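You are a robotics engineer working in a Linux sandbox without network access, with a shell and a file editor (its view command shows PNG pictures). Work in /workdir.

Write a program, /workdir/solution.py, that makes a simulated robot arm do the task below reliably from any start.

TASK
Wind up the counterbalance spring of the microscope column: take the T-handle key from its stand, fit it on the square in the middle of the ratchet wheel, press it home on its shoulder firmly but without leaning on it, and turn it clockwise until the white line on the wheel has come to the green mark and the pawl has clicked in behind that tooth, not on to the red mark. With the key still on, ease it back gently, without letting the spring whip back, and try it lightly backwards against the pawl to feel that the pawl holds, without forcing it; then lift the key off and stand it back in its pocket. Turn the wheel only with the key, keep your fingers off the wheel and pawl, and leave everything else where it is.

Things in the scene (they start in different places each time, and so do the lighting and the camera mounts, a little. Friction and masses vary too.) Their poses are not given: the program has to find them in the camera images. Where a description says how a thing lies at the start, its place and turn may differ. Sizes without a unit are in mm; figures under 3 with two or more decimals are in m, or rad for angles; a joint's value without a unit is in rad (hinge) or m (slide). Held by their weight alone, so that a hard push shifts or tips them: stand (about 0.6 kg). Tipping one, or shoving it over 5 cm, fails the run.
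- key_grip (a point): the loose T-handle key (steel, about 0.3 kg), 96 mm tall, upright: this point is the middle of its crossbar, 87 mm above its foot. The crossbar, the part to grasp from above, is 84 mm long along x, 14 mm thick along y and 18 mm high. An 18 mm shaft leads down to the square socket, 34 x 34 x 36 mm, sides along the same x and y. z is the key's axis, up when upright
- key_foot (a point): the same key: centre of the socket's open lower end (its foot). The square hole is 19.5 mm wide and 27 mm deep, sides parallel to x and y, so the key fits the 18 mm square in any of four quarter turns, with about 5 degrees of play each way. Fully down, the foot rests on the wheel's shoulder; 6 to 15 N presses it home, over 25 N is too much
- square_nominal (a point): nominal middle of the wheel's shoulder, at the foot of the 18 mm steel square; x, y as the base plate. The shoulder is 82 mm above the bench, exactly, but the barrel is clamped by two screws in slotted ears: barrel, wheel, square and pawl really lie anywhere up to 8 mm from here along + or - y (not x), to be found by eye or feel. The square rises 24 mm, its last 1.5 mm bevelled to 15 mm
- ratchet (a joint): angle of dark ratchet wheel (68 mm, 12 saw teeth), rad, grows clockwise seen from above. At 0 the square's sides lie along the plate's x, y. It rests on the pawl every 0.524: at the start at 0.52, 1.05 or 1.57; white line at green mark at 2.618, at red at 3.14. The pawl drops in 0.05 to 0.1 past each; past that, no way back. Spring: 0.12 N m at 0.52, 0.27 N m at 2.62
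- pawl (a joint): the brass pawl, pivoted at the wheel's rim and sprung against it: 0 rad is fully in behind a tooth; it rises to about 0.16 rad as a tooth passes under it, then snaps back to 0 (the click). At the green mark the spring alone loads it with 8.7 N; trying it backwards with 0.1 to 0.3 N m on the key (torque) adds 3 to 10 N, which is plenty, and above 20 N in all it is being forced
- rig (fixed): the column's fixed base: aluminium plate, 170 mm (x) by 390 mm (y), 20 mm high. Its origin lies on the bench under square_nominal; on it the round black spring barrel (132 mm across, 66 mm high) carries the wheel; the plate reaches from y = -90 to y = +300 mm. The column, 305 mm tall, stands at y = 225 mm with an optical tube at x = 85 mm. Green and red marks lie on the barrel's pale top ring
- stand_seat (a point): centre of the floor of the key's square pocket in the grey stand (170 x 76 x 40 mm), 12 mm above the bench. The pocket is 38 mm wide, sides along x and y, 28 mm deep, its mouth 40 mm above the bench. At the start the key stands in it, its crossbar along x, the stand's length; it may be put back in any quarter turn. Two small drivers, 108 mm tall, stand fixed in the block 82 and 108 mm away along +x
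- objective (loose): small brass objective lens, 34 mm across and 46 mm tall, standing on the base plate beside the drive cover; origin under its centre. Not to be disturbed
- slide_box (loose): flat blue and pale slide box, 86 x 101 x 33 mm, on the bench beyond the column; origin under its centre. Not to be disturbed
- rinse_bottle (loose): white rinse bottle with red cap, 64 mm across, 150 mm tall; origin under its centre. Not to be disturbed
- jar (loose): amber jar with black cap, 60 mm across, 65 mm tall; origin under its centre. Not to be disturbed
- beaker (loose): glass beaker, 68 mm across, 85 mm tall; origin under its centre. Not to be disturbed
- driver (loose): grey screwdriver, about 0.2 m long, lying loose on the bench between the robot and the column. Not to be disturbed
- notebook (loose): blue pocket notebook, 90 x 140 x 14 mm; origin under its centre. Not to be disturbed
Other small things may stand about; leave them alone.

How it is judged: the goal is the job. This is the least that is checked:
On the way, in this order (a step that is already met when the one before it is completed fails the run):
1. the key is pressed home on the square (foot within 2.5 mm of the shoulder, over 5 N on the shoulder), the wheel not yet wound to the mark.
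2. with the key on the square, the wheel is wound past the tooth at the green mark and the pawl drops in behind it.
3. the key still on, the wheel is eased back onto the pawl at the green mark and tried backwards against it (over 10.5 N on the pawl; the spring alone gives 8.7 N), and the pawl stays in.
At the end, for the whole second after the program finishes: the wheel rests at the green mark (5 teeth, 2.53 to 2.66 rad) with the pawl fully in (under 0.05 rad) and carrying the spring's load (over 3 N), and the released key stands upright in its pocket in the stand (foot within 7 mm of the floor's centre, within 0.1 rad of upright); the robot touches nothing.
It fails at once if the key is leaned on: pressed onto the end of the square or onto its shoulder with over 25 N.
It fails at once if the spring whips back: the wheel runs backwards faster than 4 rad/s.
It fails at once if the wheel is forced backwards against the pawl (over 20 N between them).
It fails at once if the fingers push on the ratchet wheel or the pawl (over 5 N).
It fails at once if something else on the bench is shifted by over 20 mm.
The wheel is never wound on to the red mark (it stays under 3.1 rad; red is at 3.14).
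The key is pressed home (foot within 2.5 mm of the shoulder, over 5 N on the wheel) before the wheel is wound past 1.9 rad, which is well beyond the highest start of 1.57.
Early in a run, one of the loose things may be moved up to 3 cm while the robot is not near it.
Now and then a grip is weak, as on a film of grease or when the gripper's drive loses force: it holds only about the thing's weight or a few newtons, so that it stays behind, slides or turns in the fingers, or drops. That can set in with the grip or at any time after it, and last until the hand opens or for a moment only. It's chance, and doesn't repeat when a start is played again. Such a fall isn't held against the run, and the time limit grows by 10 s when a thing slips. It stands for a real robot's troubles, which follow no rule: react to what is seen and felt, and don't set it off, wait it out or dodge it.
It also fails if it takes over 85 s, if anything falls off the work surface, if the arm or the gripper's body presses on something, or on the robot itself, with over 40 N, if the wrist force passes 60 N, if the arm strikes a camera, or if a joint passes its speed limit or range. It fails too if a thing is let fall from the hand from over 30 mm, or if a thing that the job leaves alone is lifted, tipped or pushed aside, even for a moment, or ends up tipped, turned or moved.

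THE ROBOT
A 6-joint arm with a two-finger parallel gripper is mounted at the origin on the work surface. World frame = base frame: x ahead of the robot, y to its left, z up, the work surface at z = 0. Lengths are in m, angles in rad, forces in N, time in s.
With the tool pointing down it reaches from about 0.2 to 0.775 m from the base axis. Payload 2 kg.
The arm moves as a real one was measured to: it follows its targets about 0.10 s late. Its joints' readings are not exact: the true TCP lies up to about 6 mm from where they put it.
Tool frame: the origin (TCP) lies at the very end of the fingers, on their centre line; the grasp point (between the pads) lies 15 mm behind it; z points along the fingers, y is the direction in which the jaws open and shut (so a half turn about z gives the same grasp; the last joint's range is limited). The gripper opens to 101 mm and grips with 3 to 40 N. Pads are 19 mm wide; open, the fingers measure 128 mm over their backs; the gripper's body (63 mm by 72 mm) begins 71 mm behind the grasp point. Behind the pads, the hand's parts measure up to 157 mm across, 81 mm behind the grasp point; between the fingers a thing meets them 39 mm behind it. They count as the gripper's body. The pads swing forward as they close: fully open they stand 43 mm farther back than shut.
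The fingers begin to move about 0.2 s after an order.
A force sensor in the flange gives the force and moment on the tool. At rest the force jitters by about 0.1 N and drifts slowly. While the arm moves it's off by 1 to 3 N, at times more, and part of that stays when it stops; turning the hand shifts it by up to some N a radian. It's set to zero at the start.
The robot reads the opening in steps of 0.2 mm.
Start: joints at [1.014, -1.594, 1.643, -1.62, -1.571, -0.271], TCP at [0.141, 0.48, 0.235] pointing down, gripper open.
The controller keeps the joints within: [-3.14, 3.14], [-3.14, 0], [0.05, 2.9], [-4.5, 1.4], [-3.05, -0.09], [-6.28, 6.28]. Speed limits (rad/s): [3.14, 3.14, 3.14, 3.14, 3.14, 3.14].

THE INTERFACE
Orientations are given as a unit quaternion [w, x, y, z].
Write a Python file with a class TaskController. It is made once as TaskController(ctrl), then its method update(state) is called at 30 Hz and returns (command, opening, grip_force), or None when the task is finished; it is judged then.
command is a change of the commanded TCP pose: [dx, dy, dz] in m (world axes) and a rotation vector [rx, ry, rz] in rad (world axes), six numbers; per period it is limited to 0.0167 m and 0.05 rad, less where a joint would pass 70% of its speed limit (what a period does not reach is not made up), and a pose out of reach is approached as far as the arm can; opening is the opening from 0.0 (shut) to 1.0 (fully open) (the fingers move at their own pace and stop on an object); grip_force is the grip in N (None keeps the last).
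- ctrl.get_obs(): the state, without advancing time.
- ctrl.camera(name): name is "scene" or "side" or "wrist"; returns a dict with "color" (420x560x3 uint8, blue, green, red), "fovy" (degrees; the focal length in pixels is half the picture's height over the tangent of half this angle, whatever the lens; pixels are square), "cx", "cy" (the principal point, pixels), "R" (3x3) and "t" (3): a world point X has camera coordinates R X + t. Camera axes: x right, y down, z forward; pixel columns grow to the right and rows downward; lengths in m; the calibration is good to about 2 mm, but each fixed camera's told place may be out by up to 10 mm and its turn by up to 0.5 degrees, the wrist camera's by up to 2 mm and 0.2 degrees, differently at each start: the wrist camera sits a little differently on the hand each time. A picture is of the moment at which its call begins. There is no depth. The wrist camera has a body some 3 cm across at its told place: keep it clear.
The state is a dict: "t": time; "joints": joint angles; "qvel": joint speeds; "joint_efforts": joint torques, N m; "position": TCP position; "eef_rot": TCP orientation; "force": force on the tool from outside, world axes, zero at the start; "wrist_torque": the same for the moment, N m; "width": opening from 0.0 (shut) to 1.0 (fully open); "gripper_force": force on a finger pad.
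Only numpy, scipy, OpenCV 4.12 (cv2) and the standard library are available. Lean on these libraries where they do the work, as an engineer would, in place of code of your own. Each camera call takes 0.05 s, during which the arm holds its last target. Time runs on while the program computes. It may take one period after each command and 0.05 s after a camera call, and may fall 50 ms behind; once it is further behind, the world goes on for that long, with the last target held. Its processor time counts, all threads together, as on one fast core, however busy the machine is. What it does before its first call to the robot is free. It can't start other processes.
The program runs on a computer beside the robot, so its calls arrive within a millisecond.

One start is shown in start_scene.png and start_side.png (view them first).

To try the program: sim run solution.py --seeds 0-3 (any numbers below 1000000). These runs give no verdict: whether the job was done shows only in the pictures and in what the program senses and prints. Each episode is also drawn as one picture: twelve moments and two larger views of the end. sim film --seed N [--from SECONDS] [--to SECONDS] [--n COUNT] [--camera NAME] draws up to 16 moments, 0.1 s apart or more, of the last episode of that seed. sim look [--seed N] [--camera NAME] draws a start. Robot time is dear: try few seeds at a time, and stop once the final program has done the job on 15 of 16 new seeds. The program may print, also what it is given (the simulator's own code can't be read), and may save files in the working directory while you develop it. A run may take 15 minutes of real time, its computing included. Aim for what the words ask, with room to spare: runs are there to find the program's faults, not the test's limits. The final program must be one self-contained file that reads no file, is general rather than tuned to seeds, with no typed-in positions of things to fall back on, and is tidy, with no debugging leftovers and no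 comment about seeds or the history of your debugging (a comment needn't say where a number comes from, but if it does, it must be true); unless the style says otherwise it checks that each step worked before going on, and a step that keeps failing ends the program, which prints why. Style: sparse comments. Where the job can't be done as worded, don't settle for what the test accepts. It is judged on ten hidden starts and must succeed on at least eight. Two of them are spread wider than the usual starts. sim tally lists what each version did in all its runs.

View /workdir/start_scene.png

View /workdir/start_side.png

```bash
cd /workdir; ls -la; sim --help; nproc; python3 -c "import cv2,scipy,numpy;print(cv2.__version__,scipy.__version__,numpy.__version__)"; python3 -c "import matplotlib"
```

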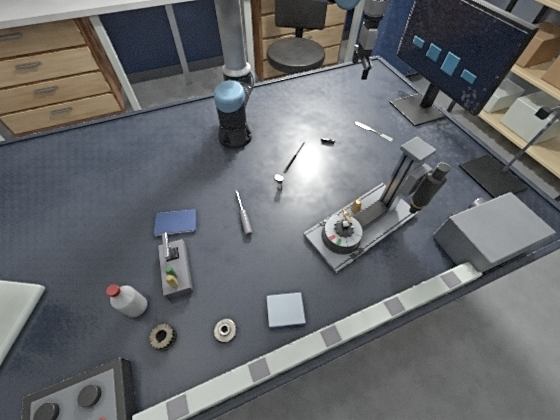

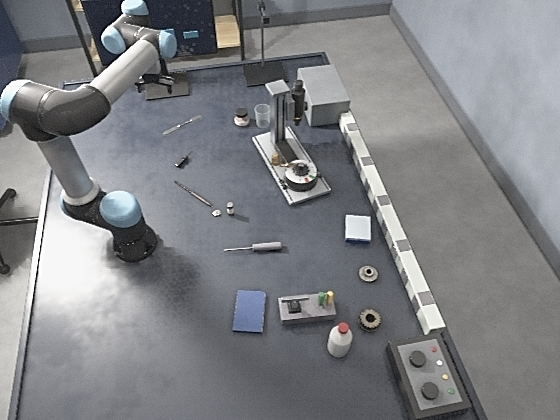

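```text
total 720
drwxr-xr-x  3 agent agent   4096 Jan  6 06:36 .
drwxr-xr-x 23 root  root    4096 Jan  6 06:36 ..
drwxr-xr-x  2 agent agent   4096 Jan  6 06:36 pics
-rw-r--r--  1 agent agent 358404 Jan  1  1970 start_scene.png
-rw-r--r--  1 agent agent 364001 Jan  1  1970 start_side.png
usage: sim [-h] {run,look,film,tally} ...

positional arguments:
  {run,look,film,tally}

options:
  -h, --help            show this help message and exit
4
4.12.0 1.16.1 2.3.5
Traceback (most recent call last):
  File "<string>", line 1, in <module>
    import matplotlib
ModuleNotFoundError: No module named 'matplotlib'
```

```bash
cd /workdir; sim run --help; sim look --help; sim film --help; sim tally --help; ls pics; for s in 0 1 2; do sim look --seed $s; done; sim look --seed 0 --camera wrist; ls pics
```

```text
usage: sim run [-h] [--seeds SEEDS] [--film] program

positional arguments:
  program

options:
  -h, --help     show this help message and exit
  --seeds SEEDS
  --film
usage: sim look [-h] [--seed SEED] [--camera CAMERA]

options:
  -h, --help       show this help message and exit
  --seed SEED
  --camera CAMERA
usage: sim film [-h] [--seed SEED] [--from START] [--to STOP] [--n N]
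                [--camera CAMERA]

options:
  -h, --help       show this help message and exit
  --seed SEED
  --from START
  --to STOP
  --n N
  --camera CAMERA
usage: sim tally [-h] [program]

positional arguments:
  program

options:
  -h, --help  show this help message and exit
picture: /workdir/pics/look_1.png
picture: /workdir/pics/look_2.png
picture: /workdir/pics/look_3.png
picture: /workdir/pics/look_4.png
look_1.png
look_2.png
look_3.png
look_4.png
```

View /workdir/pics/look_1.png

View /workdir/pics/look_2.png

View /workdir/pics/look_3.png

View /workdir/pics/look_4.png

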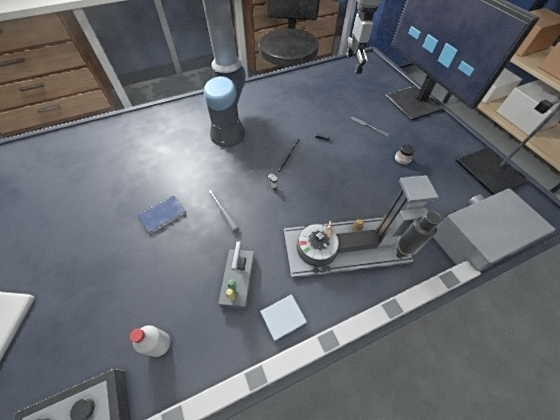

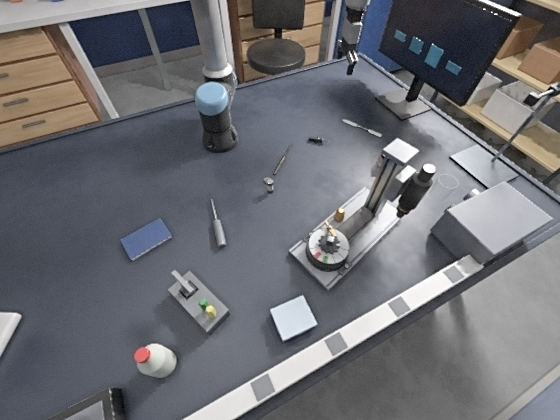

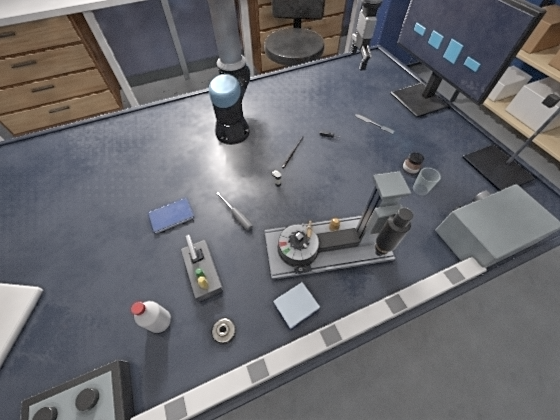

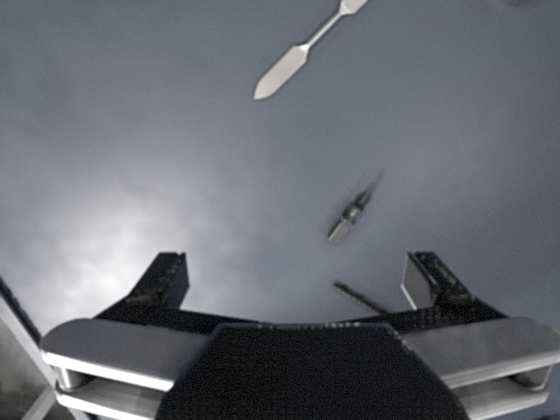

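```bash
cd /workdir; mkdir -p dev data; cat > dev/probe0.py <<'E'
import numpy as np, pickle, os, time
class TaskController:
    def __init__(s, ctrl):
        s.c=ctrl
    def update(s, st):
        d={n:s.c.camera(n) for n in ("scene","side","wrist")}
        d['st']=st
        np.set_printoptions(precision=4,suppress=True)
        print(st)
        for n in ("scene","side","wrist"):
            c=d[n]; print(n,{k:v for k,v in c.items() if k!='color'}, -np.array(c['R']).T@c['t'])
        k=len([f for f in os.listdir('data') if f.startswith('p0')])
        pickle.dump(d,open(f'data/p0_{k}.pkl','wb'))
        return None
E
sim run dev/probe0.py --seeds 0-1; ls data
```

```text
seed 0: ran (1.45 s)
  peaks (forces smoothed over 0.04 s; joint_speed as a share of its limit): {'wrist_N': 0.03, 'joint_speed': 0.0}
  printed:
    {'t': 0.0, 'joints': array([ 1.0137, -1.5939,  1.6434, -1.6203, -1.5708, -0.2713]), 'qvel': array([ 0.0004, -0.    , -0.0005, -0.0004, -0.0008, -0.0001]), 'joint_efforts': array([  0.0081, -21.6866, -22.4941,  -2.3958,   0.0002,   0.0039]), 'position': array([0.1409, 0.4797, 0.235 ]), 'eef_rot': array([ 0.    ,  0.8006,  0.5992, -0.    ]), 'force': array([0., 0., 0.]), 'wrist_torque': array([-0.    , -0.0007,  0.0004]), 'gripper_force': 0.0, 'width': 0.999375}
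    scene {'fovy': 74.0, 'cx': 276.80083256423904, 'cy': 210.29801253561814, 'R': array([[ 0.4098,  0.9122,  0.005 ],
           [ 0.7635, -0.34  , -0.549 ],
           [-0.4991,  0.2288, -0.8358]]), 't': array([-0.2157, -0.3196,  1.2239])} [ 0.9433 -0.1919  0.8486]
    side {'fovy': 48.624017032886144, 'cx': 275.0111392799895, 'cy': 207.37159732014572, 'R': array([[ 0.9842, -0.177 ,  0.0015],
           [-0.1363, -0.763 , -0.6319],
           [ 0.113 ,  0.6217, -0.775 ]]), 't': array([-0.4871,  0.1257,  1.6444])} [ 0.3107 -1.0127  1.3547]
    wrist {'fovy': 66.50892797313135, 'cx': 282.90647487593895, 'cy': 205.79168754852455, 'R': array([[ 0.9592, -0.2826,  0.0006],
           [-0.2638, -0.8948,  0.3602],
           [-0.1012, -0.3457, -0.9329]]), 't': array([0.0065, 0.3947, 0.5909])} [0.1577 0.5592 0.409 ]
seed 1: ran (1.45 s)
  peaks (forces smoothed over 0.04 s; joint_speed as a share of its limit): {'wrist_N': 0.03, 'joint_speed': 0.0}
  printed:
    {'t': 0.0, 'joints': array([ 1.0137, -1.5939,  1.6434, -1.6203, -1.5708, -0.2713]), 'qvel': array([-0.    ,  0.0003, -0.0004, -0.0002,  0.0004,  0.0005]), 'joint_efforts': array([  0.0102, -21.6993, -22.4893,  -2.3943,   0.0109,   0.0091]), 'position': array([0.141 , 0.4797, 0.235 ]), 'eef_rot': array([0.    , 0.8006, 0.5992, 0.    ]), 'force': array([0., 0., 0.]), 'wrist_torque': array([0.0078, 0.0052, 0.003 ]), 'gripper_force': 0.0, 'width': 0.999375}
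    scene {'fovy': 74.0, 'cx': 276.80083256423904, 'cy': 210.29801253561814, 'R': array([[ 0.4523,  0.8918,  0.0086],
           [ 0.7317, -0.3656, -0.5753],
           [-0.51  ,  0.2665, -0.8179]]), 't': array([-0.2464, -0.3071,  1.1994])} [ 0.9478 -0.2121  0.8064]
    side {'fovy': 48.624017032886144, 'cx': 275.0111392799895, 'cy': 207.37159732014572, 'R': array([[ 0.9782, -0.2067, -0.0193],
           [-0.1734, -0.7622, -0.6237],
           [ 0.1142,  0.6135, -0.7814]]), 't': array([-0.4836,  0.1468,  1.6475])} [ 0.3104 -0.9988  1.3696]
    wrist {'fovy': 66.50892797313135, 'cx': 282.90647487593895, 'cy': 205.79168754852455, 'R': array([[ 0.9592, -0.2826,  0.0006],
           [-0.2638, -0.8948,  0.3602],
           [-0.1012, -0.3457, -0.9329]]), 't': array([0.0065, 0.3947, 0.5909])} [0.1577 0.5592 0.409 ]
2 run
p0_0.pkl
p0_1.pkl
```

```bash
cd /workdir; cat > dev/util.py <<'E'
import numpy as np, cv2, pickle
np.set_printoptions(precision=4,suppress=True,linewidth=150)
def proj(c,P):
    f=210/np.tan(np.radians(c['fovy'])/2)
    Q=np.asarray(P)@np.array(c['R']).T+c['t']
    return np.stack([f*Q[...,0]/Q[...,2]+c['cx'],f*Q[...,1]/Q[...,2]+c['cy']],-1)
def ortho(c,x0,x1,y0,y1,z,res):
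    X,Y=np.meshgrid(np.arange(x0,x1,res),np.arange(y1,y0,-res))
    uv=proj(c,np.stack([X,Y,np.full_like(X,z)],-1)).astype(np.float32)
    return cv2.remap(c['color'],uv[...,0],uv[...,1],cv2.INTER_CUBIC)
E
cat > /tmp/a.py <<'E'
import sys; sys.path.insert(0,'dev')
from util import *
rows=[]
for k in (0,1):
    d=pickle.load(open(f'data/p0_{k}.pkl','rb'))
    rows.append(np.hstack([ortho(d[n],0.2,0.9,-0.5,0.5,0.05,0.0015) for n in('scene','side')]))
cv2.imwrite('/tmp/o.png',np.hstack(rows))
E
python3 /tmp/a.py
```

View /tmp/o.png

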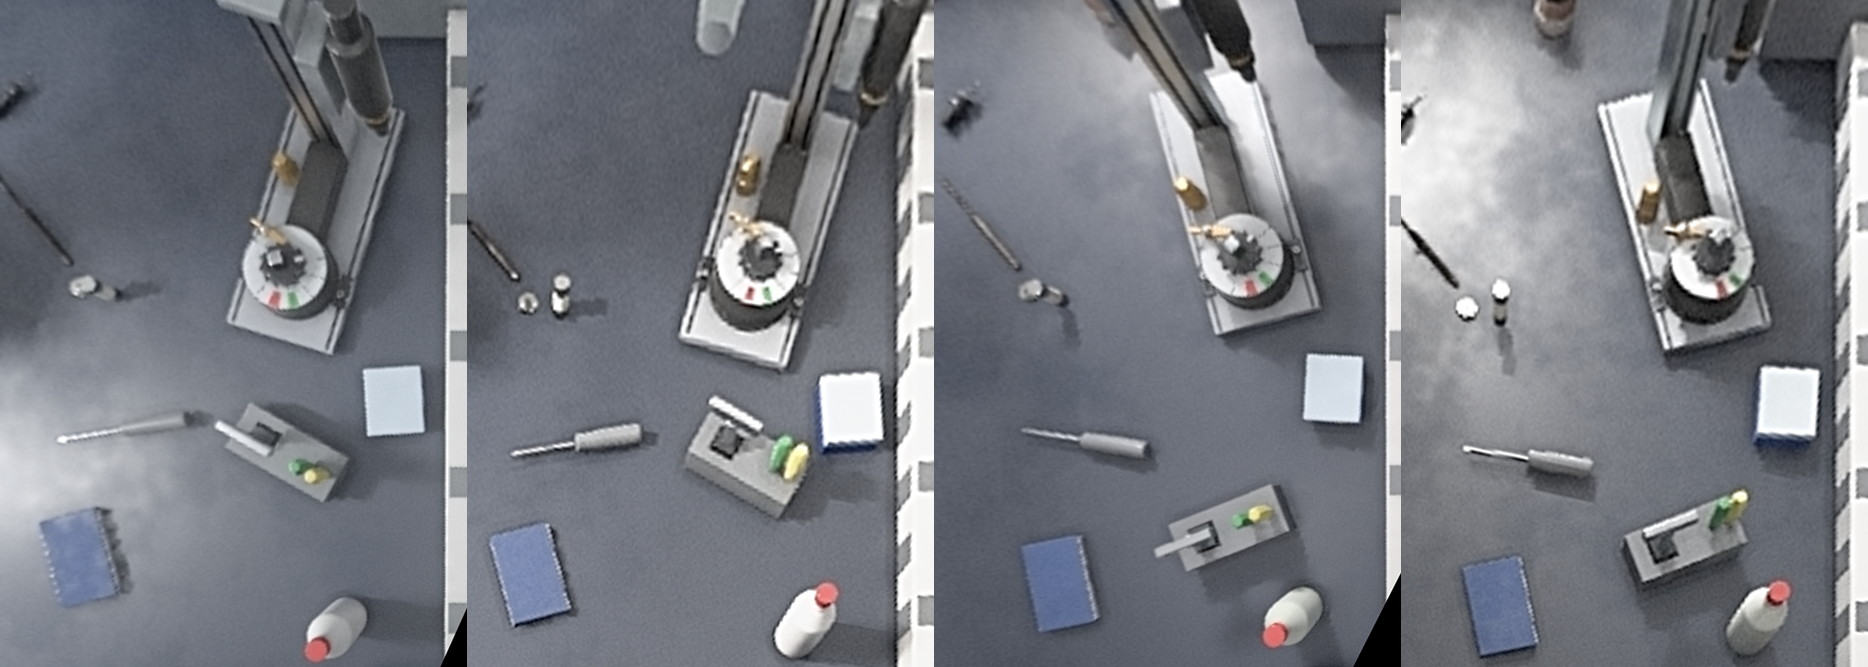

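```bash
cd /workdir; cat > dev/probe1.py <<'E'
import numpy as np, pickle, os
from scipy.spatial.transform import Rotation as Rot
def down(yaw): return Rot.from_euler('z',yaw)*Rot.from_euler('x',np.pi)
class TaskController:
    def __init__(s, ctrl):
        s.c=ctrl; st=ctrl.get_obs(); s.p=np.array(st['position']); s.R=Rot.from_quat(st['eef_rot'],scalar_first=True)
        s.g=s.run(); s.o=1.; s.shots=[]; s.log=[]
    def update(s, st):
        s.st=st; s.log.append((st,s.p.copy(),s.R.as_quat()))
        try: d=next(s.g)
        except StopIteration:
            pickle.dump((s.shots,s.log),open('data/p1.pkl','wb')); return None
        return d,s.o,40
    def move(s,p,yaw,T):
        n=int(T*30); p0=s.p.copy(); R0=s.R; rv=(down(yaw)*R0.inv()).as_rotvec()
        for i in range(1,n+1):
            u=i/n; u=u*u*(3-2*u)
            pn=p0+(np.array(p)-p0)*u; Rn=Rot.from_rotvec(rv*u)*R0
            d=np.r_[pn-s.p,(Rn*s.R.inv()).as_rotvec()]; s.p=pn; s.R=Rn
            yield d
        for i in range(12): yield np.zeros(6)
    def shot(s):
        c=s.c.camera('wrist'); c['st']=s.st; s.shots.append(c); print(s.st['t'],s.st['position'],s.p,s.st['joints'],s.st['force'],s.st['width'])
    def run(s):
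        y=np.radians(-32)
        yield from s.move([0.40,0.1,0.33],0.3,2); s.shot()
        yield from s.move([0.59,-0.16,0.22],y,1.6); s.shot()
        s.o=0.4
        yield from s.move([0.59,-0.16,0.125],y,1); s.shot()
        yield from s.move([0.59,-0.16,0.15],y+1.57,1.8); s.shot()
        yield from s.move([0.59,-0.16,0.15],y+3.13,1.8); s.shot()
        yield from s.move([0.625,0.105,0.21],np.radians(163),1.4); s.shot()
        yield from s.move([0.625,0.105,0.13],np.radians(163),1); s.shot()
        yield from s.move([0.625,0.105,0.13],np.radians(73),1.8); s.shot()
        yield from s.move([0.625,0.105,0.13],np.radians(-17),1.8); s.shot()
E
sim run dev/probe1.py --seeds 0; cat > /tmp/a.py <<'E'
import sys; sys.path.insert(0,'dev')
from util import *
sh,log=pickle.load(open('data/p1.pkl','rb'))
im=[c['color'] for c in sh]
cv2.imwrite('/tmp/o.png',np.vstack([np.hstack(im[i:i+3]) for i in (0,3,6)]))
E
python3 /tmp/a.py
```

View /tmp/o.png

```text
seed 0: ran (19.55 s)
  peaks (forces smoothed over 0.04 s; joint_speed as a share of its limit): {'wrist_N': 0.82, 'joint_speed': 0.41}
  printed:
    2.4 [0.40000595 0.10000332 0.33000166] [0.4  0.1  0.33] [-0.086028 -1.7904    1.569984 -1.350384 -1.570788 -0.386016] [ 2.78470456 -1.7349438  -0.90180995] 0.999375
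    4.45 [ 0.58999858 -0.15999714  0.22000137] [ 0.59 -0.16  0.22] [-0.485808 -1.321104  1.375524 -1.62522  -1.5708    0.072696] [ 3.21220188 -6.1364172  -0.44615109] 0.999375
    5.9 [ 0.58999691 -0.15999626  0.12499759] [ 0.59  -0.16   0.125] [-0.485808 -1.282644  1.572348 -1.860492 -1.5708    0.072708] [ 3.05532031 -6.62973997  0.11303467] 0.39937500000000004
    8.15 [ 0.5900035  -0.15999878  0.15000458] [ 0.59 -0.16  0.15] [-0.48582  -1.297716  1.5261   -1.799184 -1.570776 -1.497288] [ 1.43283162  0.16320512 -0.33578379] 0.39937500000000004
    10.4 [ 0.59000082 -0.1599938   0.15000081] [ 0.59 -0.16  0.15] [-0.485808 -1.297704  1.526088 -1.79916  -1.570788 -3.057288] [-5.29481351 -2.04655395 -0.4702356 ] 0.39937500000000004
    12.25 [0.62500129 0.10500473 0.21000759] [0.625 0.105 0.21 ] [-0.046596 -1.264344  1.32738  -1.633824 -1.570788 -2.891472] [-5.4469016  -4.00840771 -0.51909731] 0.39937500000000004
    13.7 [0.62499903 0.10500483 0.13000276] [0.625 0.105 0.13 ] [-0.046596 -1.23372   1.493208 -1.830264 -1.570788 -2.891484] [-6.43505913 -3.20055659  0.33906227] 0.39937500000000004
    15.95 [0.62500227 0.10499724 0.1300023 ] [0.625 0.105 0.13 ] [-0.046608 -1.233732  1.493232 -1.8303   -1.570788 -1.320696] [0.64697436 0.67708764 0.07461545] 0.39937500000000004
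    18.2 [0.62500482 0.10500056 0.1300035 ] [0.625 0.105 0.13 ] [-0.046596 -1.233732  1.493232 -1.830312 -1.5708    0.250104] [ 3.92080983 -5.14622924  0.11238528] 0.39937500000000004
seed 0 drawn, picture: /workdir/pics/film_3_0.png
1 run
```

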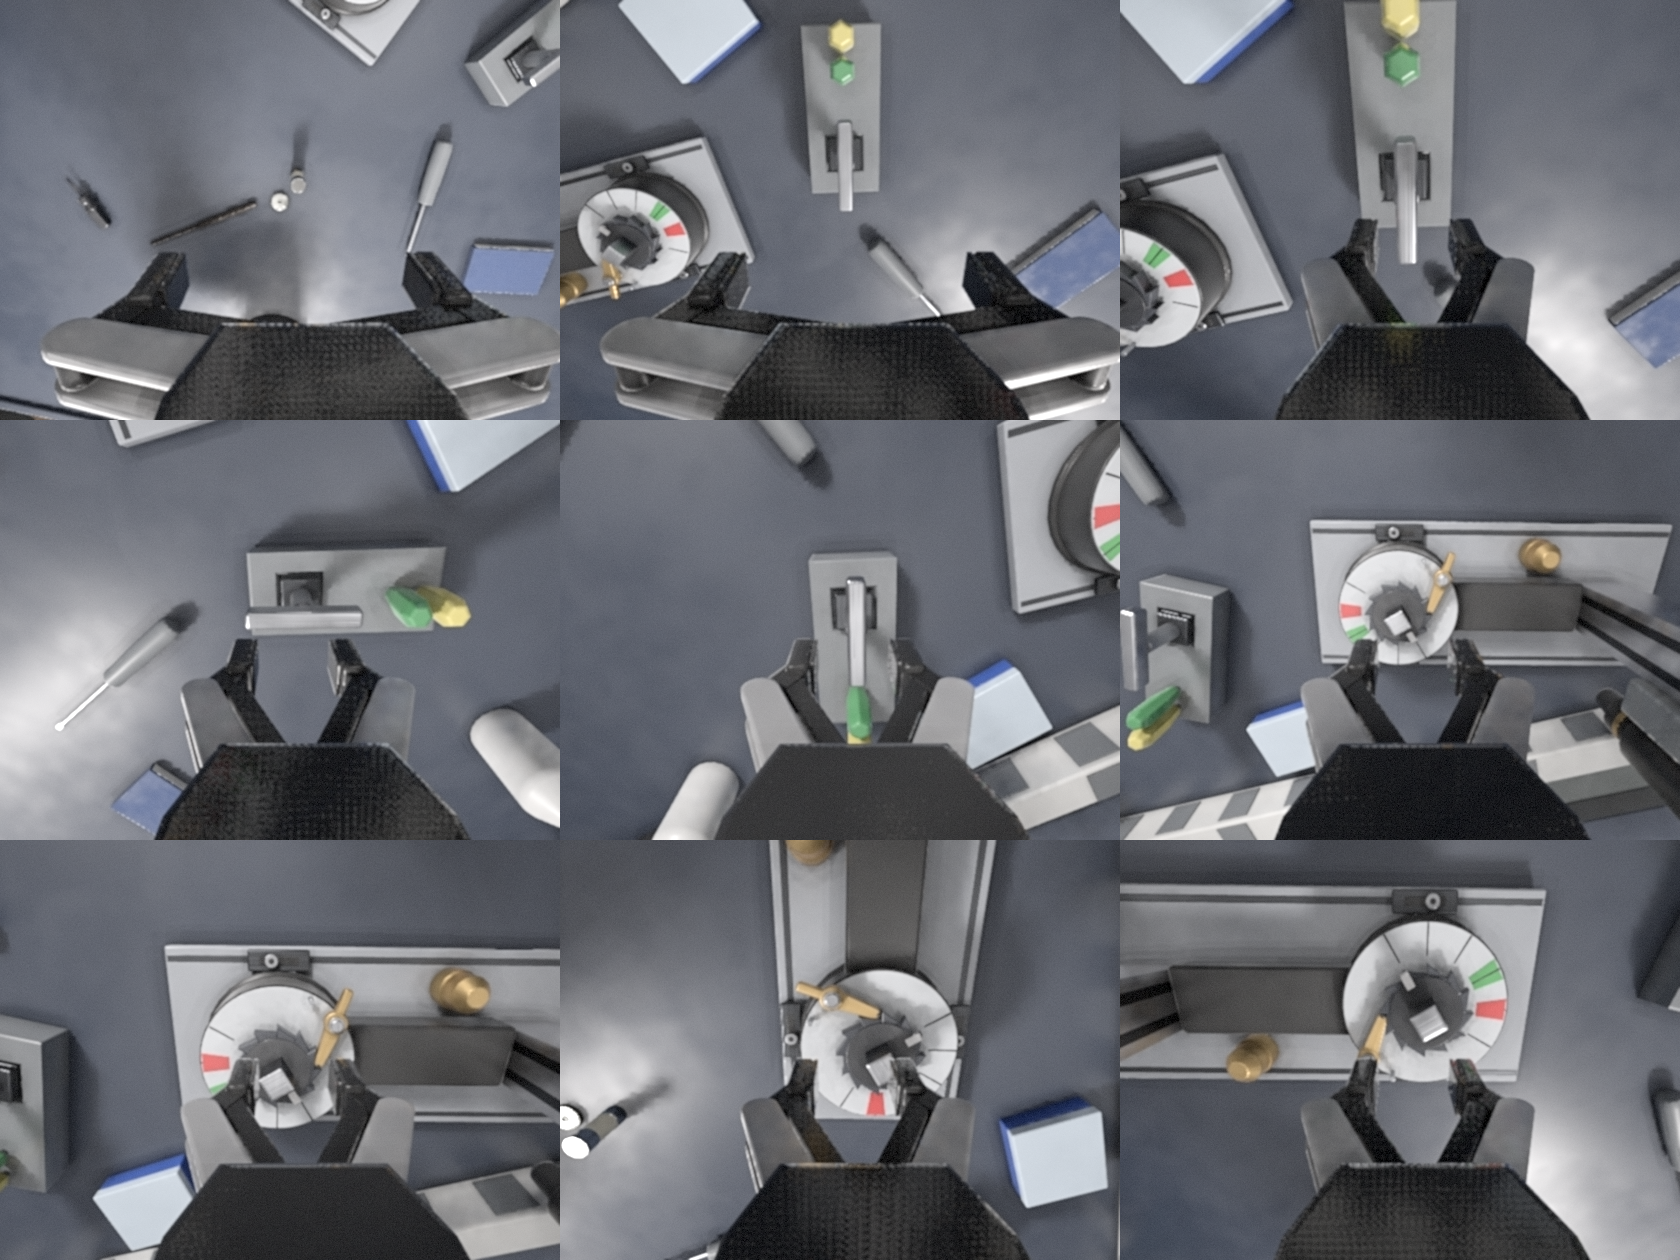

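```bash
cd /workdir; cat > /tmp/a.py <<'E'
import sys; sys.path.insert(0,'dev')
from util import *
from scipy.spatial.transform import Rotation as Rot
sh,log=pickle.load(open('data/p1.pkl','rb'))
for c in sh:
    st=c['st'];R=Rot.from_quat(st['eef_rot'],scalar_first=True).as_matrix()
    print(R.T@(-c['R'].T@c['t']-st['position']), Rot.from_matrix(c['R']@R).as_rotvec())
def grid(im):
    im=im.copy()
    for i in range(0,im.shape[0],40):
        for j in range(0,im.shape[1],40): cv2.circle(im,(j,i),1,(255,0,255),-1)
    return im
cv2.imwrite('/tmp/o.png',np.vstack([np.hstack([grid(ortho(sh[i],0.545,0.705,0.025,0.185,z,0.00025)[:640,:640]) for i in (5,6,8)]) for z in (0.066,0.106)]))
cv2.imwrite('/tmp/o2.png',np.vstack([np.hstack([grid(ortho(sh[i],0.53,0.73,-0.26,-0.10,z,0.0004)[:400,:500]) for i in (1,2,3,4)]) for z in (0.04,0.108)]))
cv2.imwrite('/tmp/o3.png',np.hstack([cv2.resize(sh[3]['color'][100:240,230:480],None,fx=4,fy=4,interpolation=cv2.INTER_CUBIC),cv2.resize(sh[5]['color'][150:290,0:140],None,fx=4,fy=4,interpolation=cv2.INTER_CUBIC)]))
for st,p,q in log[::12]: print(round(st['t'],2),round(Rot.from_quat(st['eef_rot'],scalar_first=True).as_euler('zyx')[0],2),st['force'],st['wrist_torque'],st['width'])
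E
python3 /tmp/a.py
```

View /tmp/o.png

View /tmp/o2.png

View /tmp/o3.png

```text
[ 0.081  -0.0063 -0.174 ] [ 0.2896  0.2888 -1.5522]
[ 0.081  -0.0063 -0.174 ] [ 0.2895  0.2888 -1.5522]
[ 0.081  -0.0063 -0.174 ] [ 0.2895  0.2888 -1.5522]
[ 0.081  -0.0063 -0.174 ] [ 0.2896  0.2888 -1.5522]
[ 0.081  -0.0063 -0.174 ] [ 0.2896  0.2888 -1.5522]
[ 0.081  -0.0063 -0.174 ] [ 0.2895  0.2888 -1.5522]
[ 0.081  -0.0063 -0.174 ] [ 0.2895  0.2888 -1.5522]
[ 0.081  -0.0063 -0.174 ] [ 0.2895  0.2888 -1.5522]
[ 0.081  -0.0063 -0.174 ] [ 0.2896  0.2888 -1.5522]
0.0 -1.29 [0. 0. 0.] [-0.     -0.0007  0.0004] 0.999375
0.4 -1.22 [-0.8477  0.751   0.2735] [0.0735 0.0485 0.0113] 0.999375
0.8 -1.0 [ 0.1428  0.5227 -0.7135] [ 0.0262 -0.0058 -0.0049] 0.999375
1.2 -0.71 [ 3.1065  0.1053 -0.9138] [-0.0453 -0.0809 -0.019 ] 0.999375
1.6 -0.45 [ 3.1631 -0.8637 -0.5671] [-0.1213 -0.1493 -0.0386] 0.999375
2.0 -0.31 [ 3.3009 -3.0105 -0.3675] [-0.1956 -0.1593 -0.0236] 0.999375
2.4 -0.3 [ 2.7847 -1.7349 -0.9018] [-0.0903 -0.1015 -0.0235] 0.999375
2.85 -0.21 [ 2.989  -3.2987  0.4302] [-0.0475 -0.0582 -0.0335] 0.999375
3.25 0.06 [ 3.6008 -4.3267  0.5044] [-0.1412 -0.11   -0.0478] 0.999375
3.65 0.36 [ 2.7594 -5.3769 -0.6044] [-0.2228 -0.1366 -0.0424] 0.999375
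4.05 0.55 [ 3.4547 -6.765  -0.7126] [-0.3185 -0.1659 -0.062 ] 0.999375
4.45 0.56 [ 3.2122 -6.1364 -0.4462] [-0.2305 -0.1174 -0.07  ] 0.999375
4.9 0.56 [ 3.417  -6.8575  0.372 ] [-0.235  -0.101  -0.0608] 0.8400000000000001
5.3 0.56 [ 4.0515 -6.3266 -0.9276] [-0.2266 -0.1281 -0.0641] 0.39937500000000004
5.7 0.56 [ 2.7301 -6.5278 -0.0881] [-0.2498 -0.1196 -0.0592] 0.39937500000000004
6.15 0.54 [ 3.6025 -6.3744  0.0303] [-0.2279 -0.1205 -0.0628] 0.39937500000000004
6.55 0.25 [ 2.7106 -5.7408 -0.6757] [-0.1972 -0.101  -0.0502] 0.39937500000000004
6.95 -0.24 [ 2.777  -3.186   0.0184] [-0.1361 -0.1075 -0.0147] 0.39937500000000004
7.35 -0.72 [ 2.8076 -0.8489  0.1081] [-0.0628 -0.0883 -0.0194] 0.39937500000000004
7.75 -1.0 [ 1.0223 -0.0215 -0.8493] [-0.032  -0.0592 -0.0133] 0.39937500000000004
8.15 -1.01 [ 1.4328  0.1632 -0.3358] [-0.0291 -0.0571 -0.0083] 0.39937500000000004
8.6 -1.14 [ 0.7786 -0.7661 -1.0082] [-0.0484 -0.037  -0.0014] 0.39937500000000004
9.0 -1.55 [-1.984  -0.3179 -0.046 ] [-0.013   0.0432  0.0095] 0.39937500000000004
9.4 -2.06 [-4.5172 -1.0632 -0.1924] [-0.0527  0.1328  0.0003] 0.39937500000000004
9.8 -2.46 [-4.831  -1.6329 -0.3112] [-0.0854  0.165  -0.0226] 0.39937500000000004
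10.2 -2.57 [-5.3223 -2.1332 -0.4057] [-0.0822  0.1847 -0.019 ] 0.39937500000000004
10.65 -2.58 [-5.0663 -3.8641  0.1171] [-0.2361  0.1875 -0.0027] 0.39937500000000004
11.05 -2.65 [-4.446  -3.0725 -0.2634] [-0.1612  0.1961 -0.0245] 0.39937500000000004
11.45 -2.77 [-5.7131 -3.9175 -1.2635] [-0.0848  0.1786 -0.0184] 0.39937500000000004
11.85 -2.84 [-6.0545 -3.8006  0.0909] [-0.0275  0.1759 -0.0199] 0.39937500000000004
12.25 -2.84 [-5.4469 -4.0084 -0.5191] [-0.1419  0.1758 -0.028 ] 0.39937500000000004
12.7 -2.84 [-5.7038 -3.8597  0.4889] [-0.1336  0.1795 -0.0209] 0.39937500000000004
13.1 -2.84 [-5.736  -2.9233 -0.8004] [-0.1187  0.202  -0.0392] 0.39937500000000004
13.5 -2.84 [-6.5701 -3.2364  0.3462] [-0.1159  0.225  -0.0359] 0.39937500000000004
13.95 -2.82 [-7.3367 -3.1438  0.5808] [-0.1151  0.2361 -0.0331] 0.39937500000000004
14.35 -2.54 [-4.8736 -1.9601  0.1707] [-0.0734  0.1598 -0.0207] 0.39937500000000004
14.75 -2.05 [-3.9302 -0.9438  0.0352] [-0.0338  0.1162 -0.0014] 0.39937500000000004
15.15 -1.56 [-2.5491  0.3678 -0.133 ] [-0.0211  0.0617 -0.0019] 0.39937500000000004
15.55 -1.29 [-0.4194 -0.7112 -0.4247] [-0.0236  0.0036  0.0005] 0.39937500000000004
15.95 -1.27 [0.647  0.6771 0.0746] [ 0.0049 -0.0199 -0.013 ] 0.39937500000000004
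16.4 -1.15 [-0.3469 -0.5541 -0.0749] [-0.0197 -0.0122  0.0017] 0.39937500000000004
16.8 -0.73 [ 2.5032 -0.7937  0.3232] [-0.0421 -0.0838 -0.0131] 0.39937500000000004
17.2 -0.22 [ 3.5786 -3.6559 -0.0397] [-0.1212 -0.1209 -0.0371] 0.39937500000000004
17.6 0.18 [ 3.3141 -4.7201 -1.0272] [-0.1796 -0.1099 -0.0532] 0.39937500000000004
18.0 0.3 [ 3.9701 -5.0542  0.4647] [-0.1937 -0.1362 -0.0719] 0.39937500000000004
```

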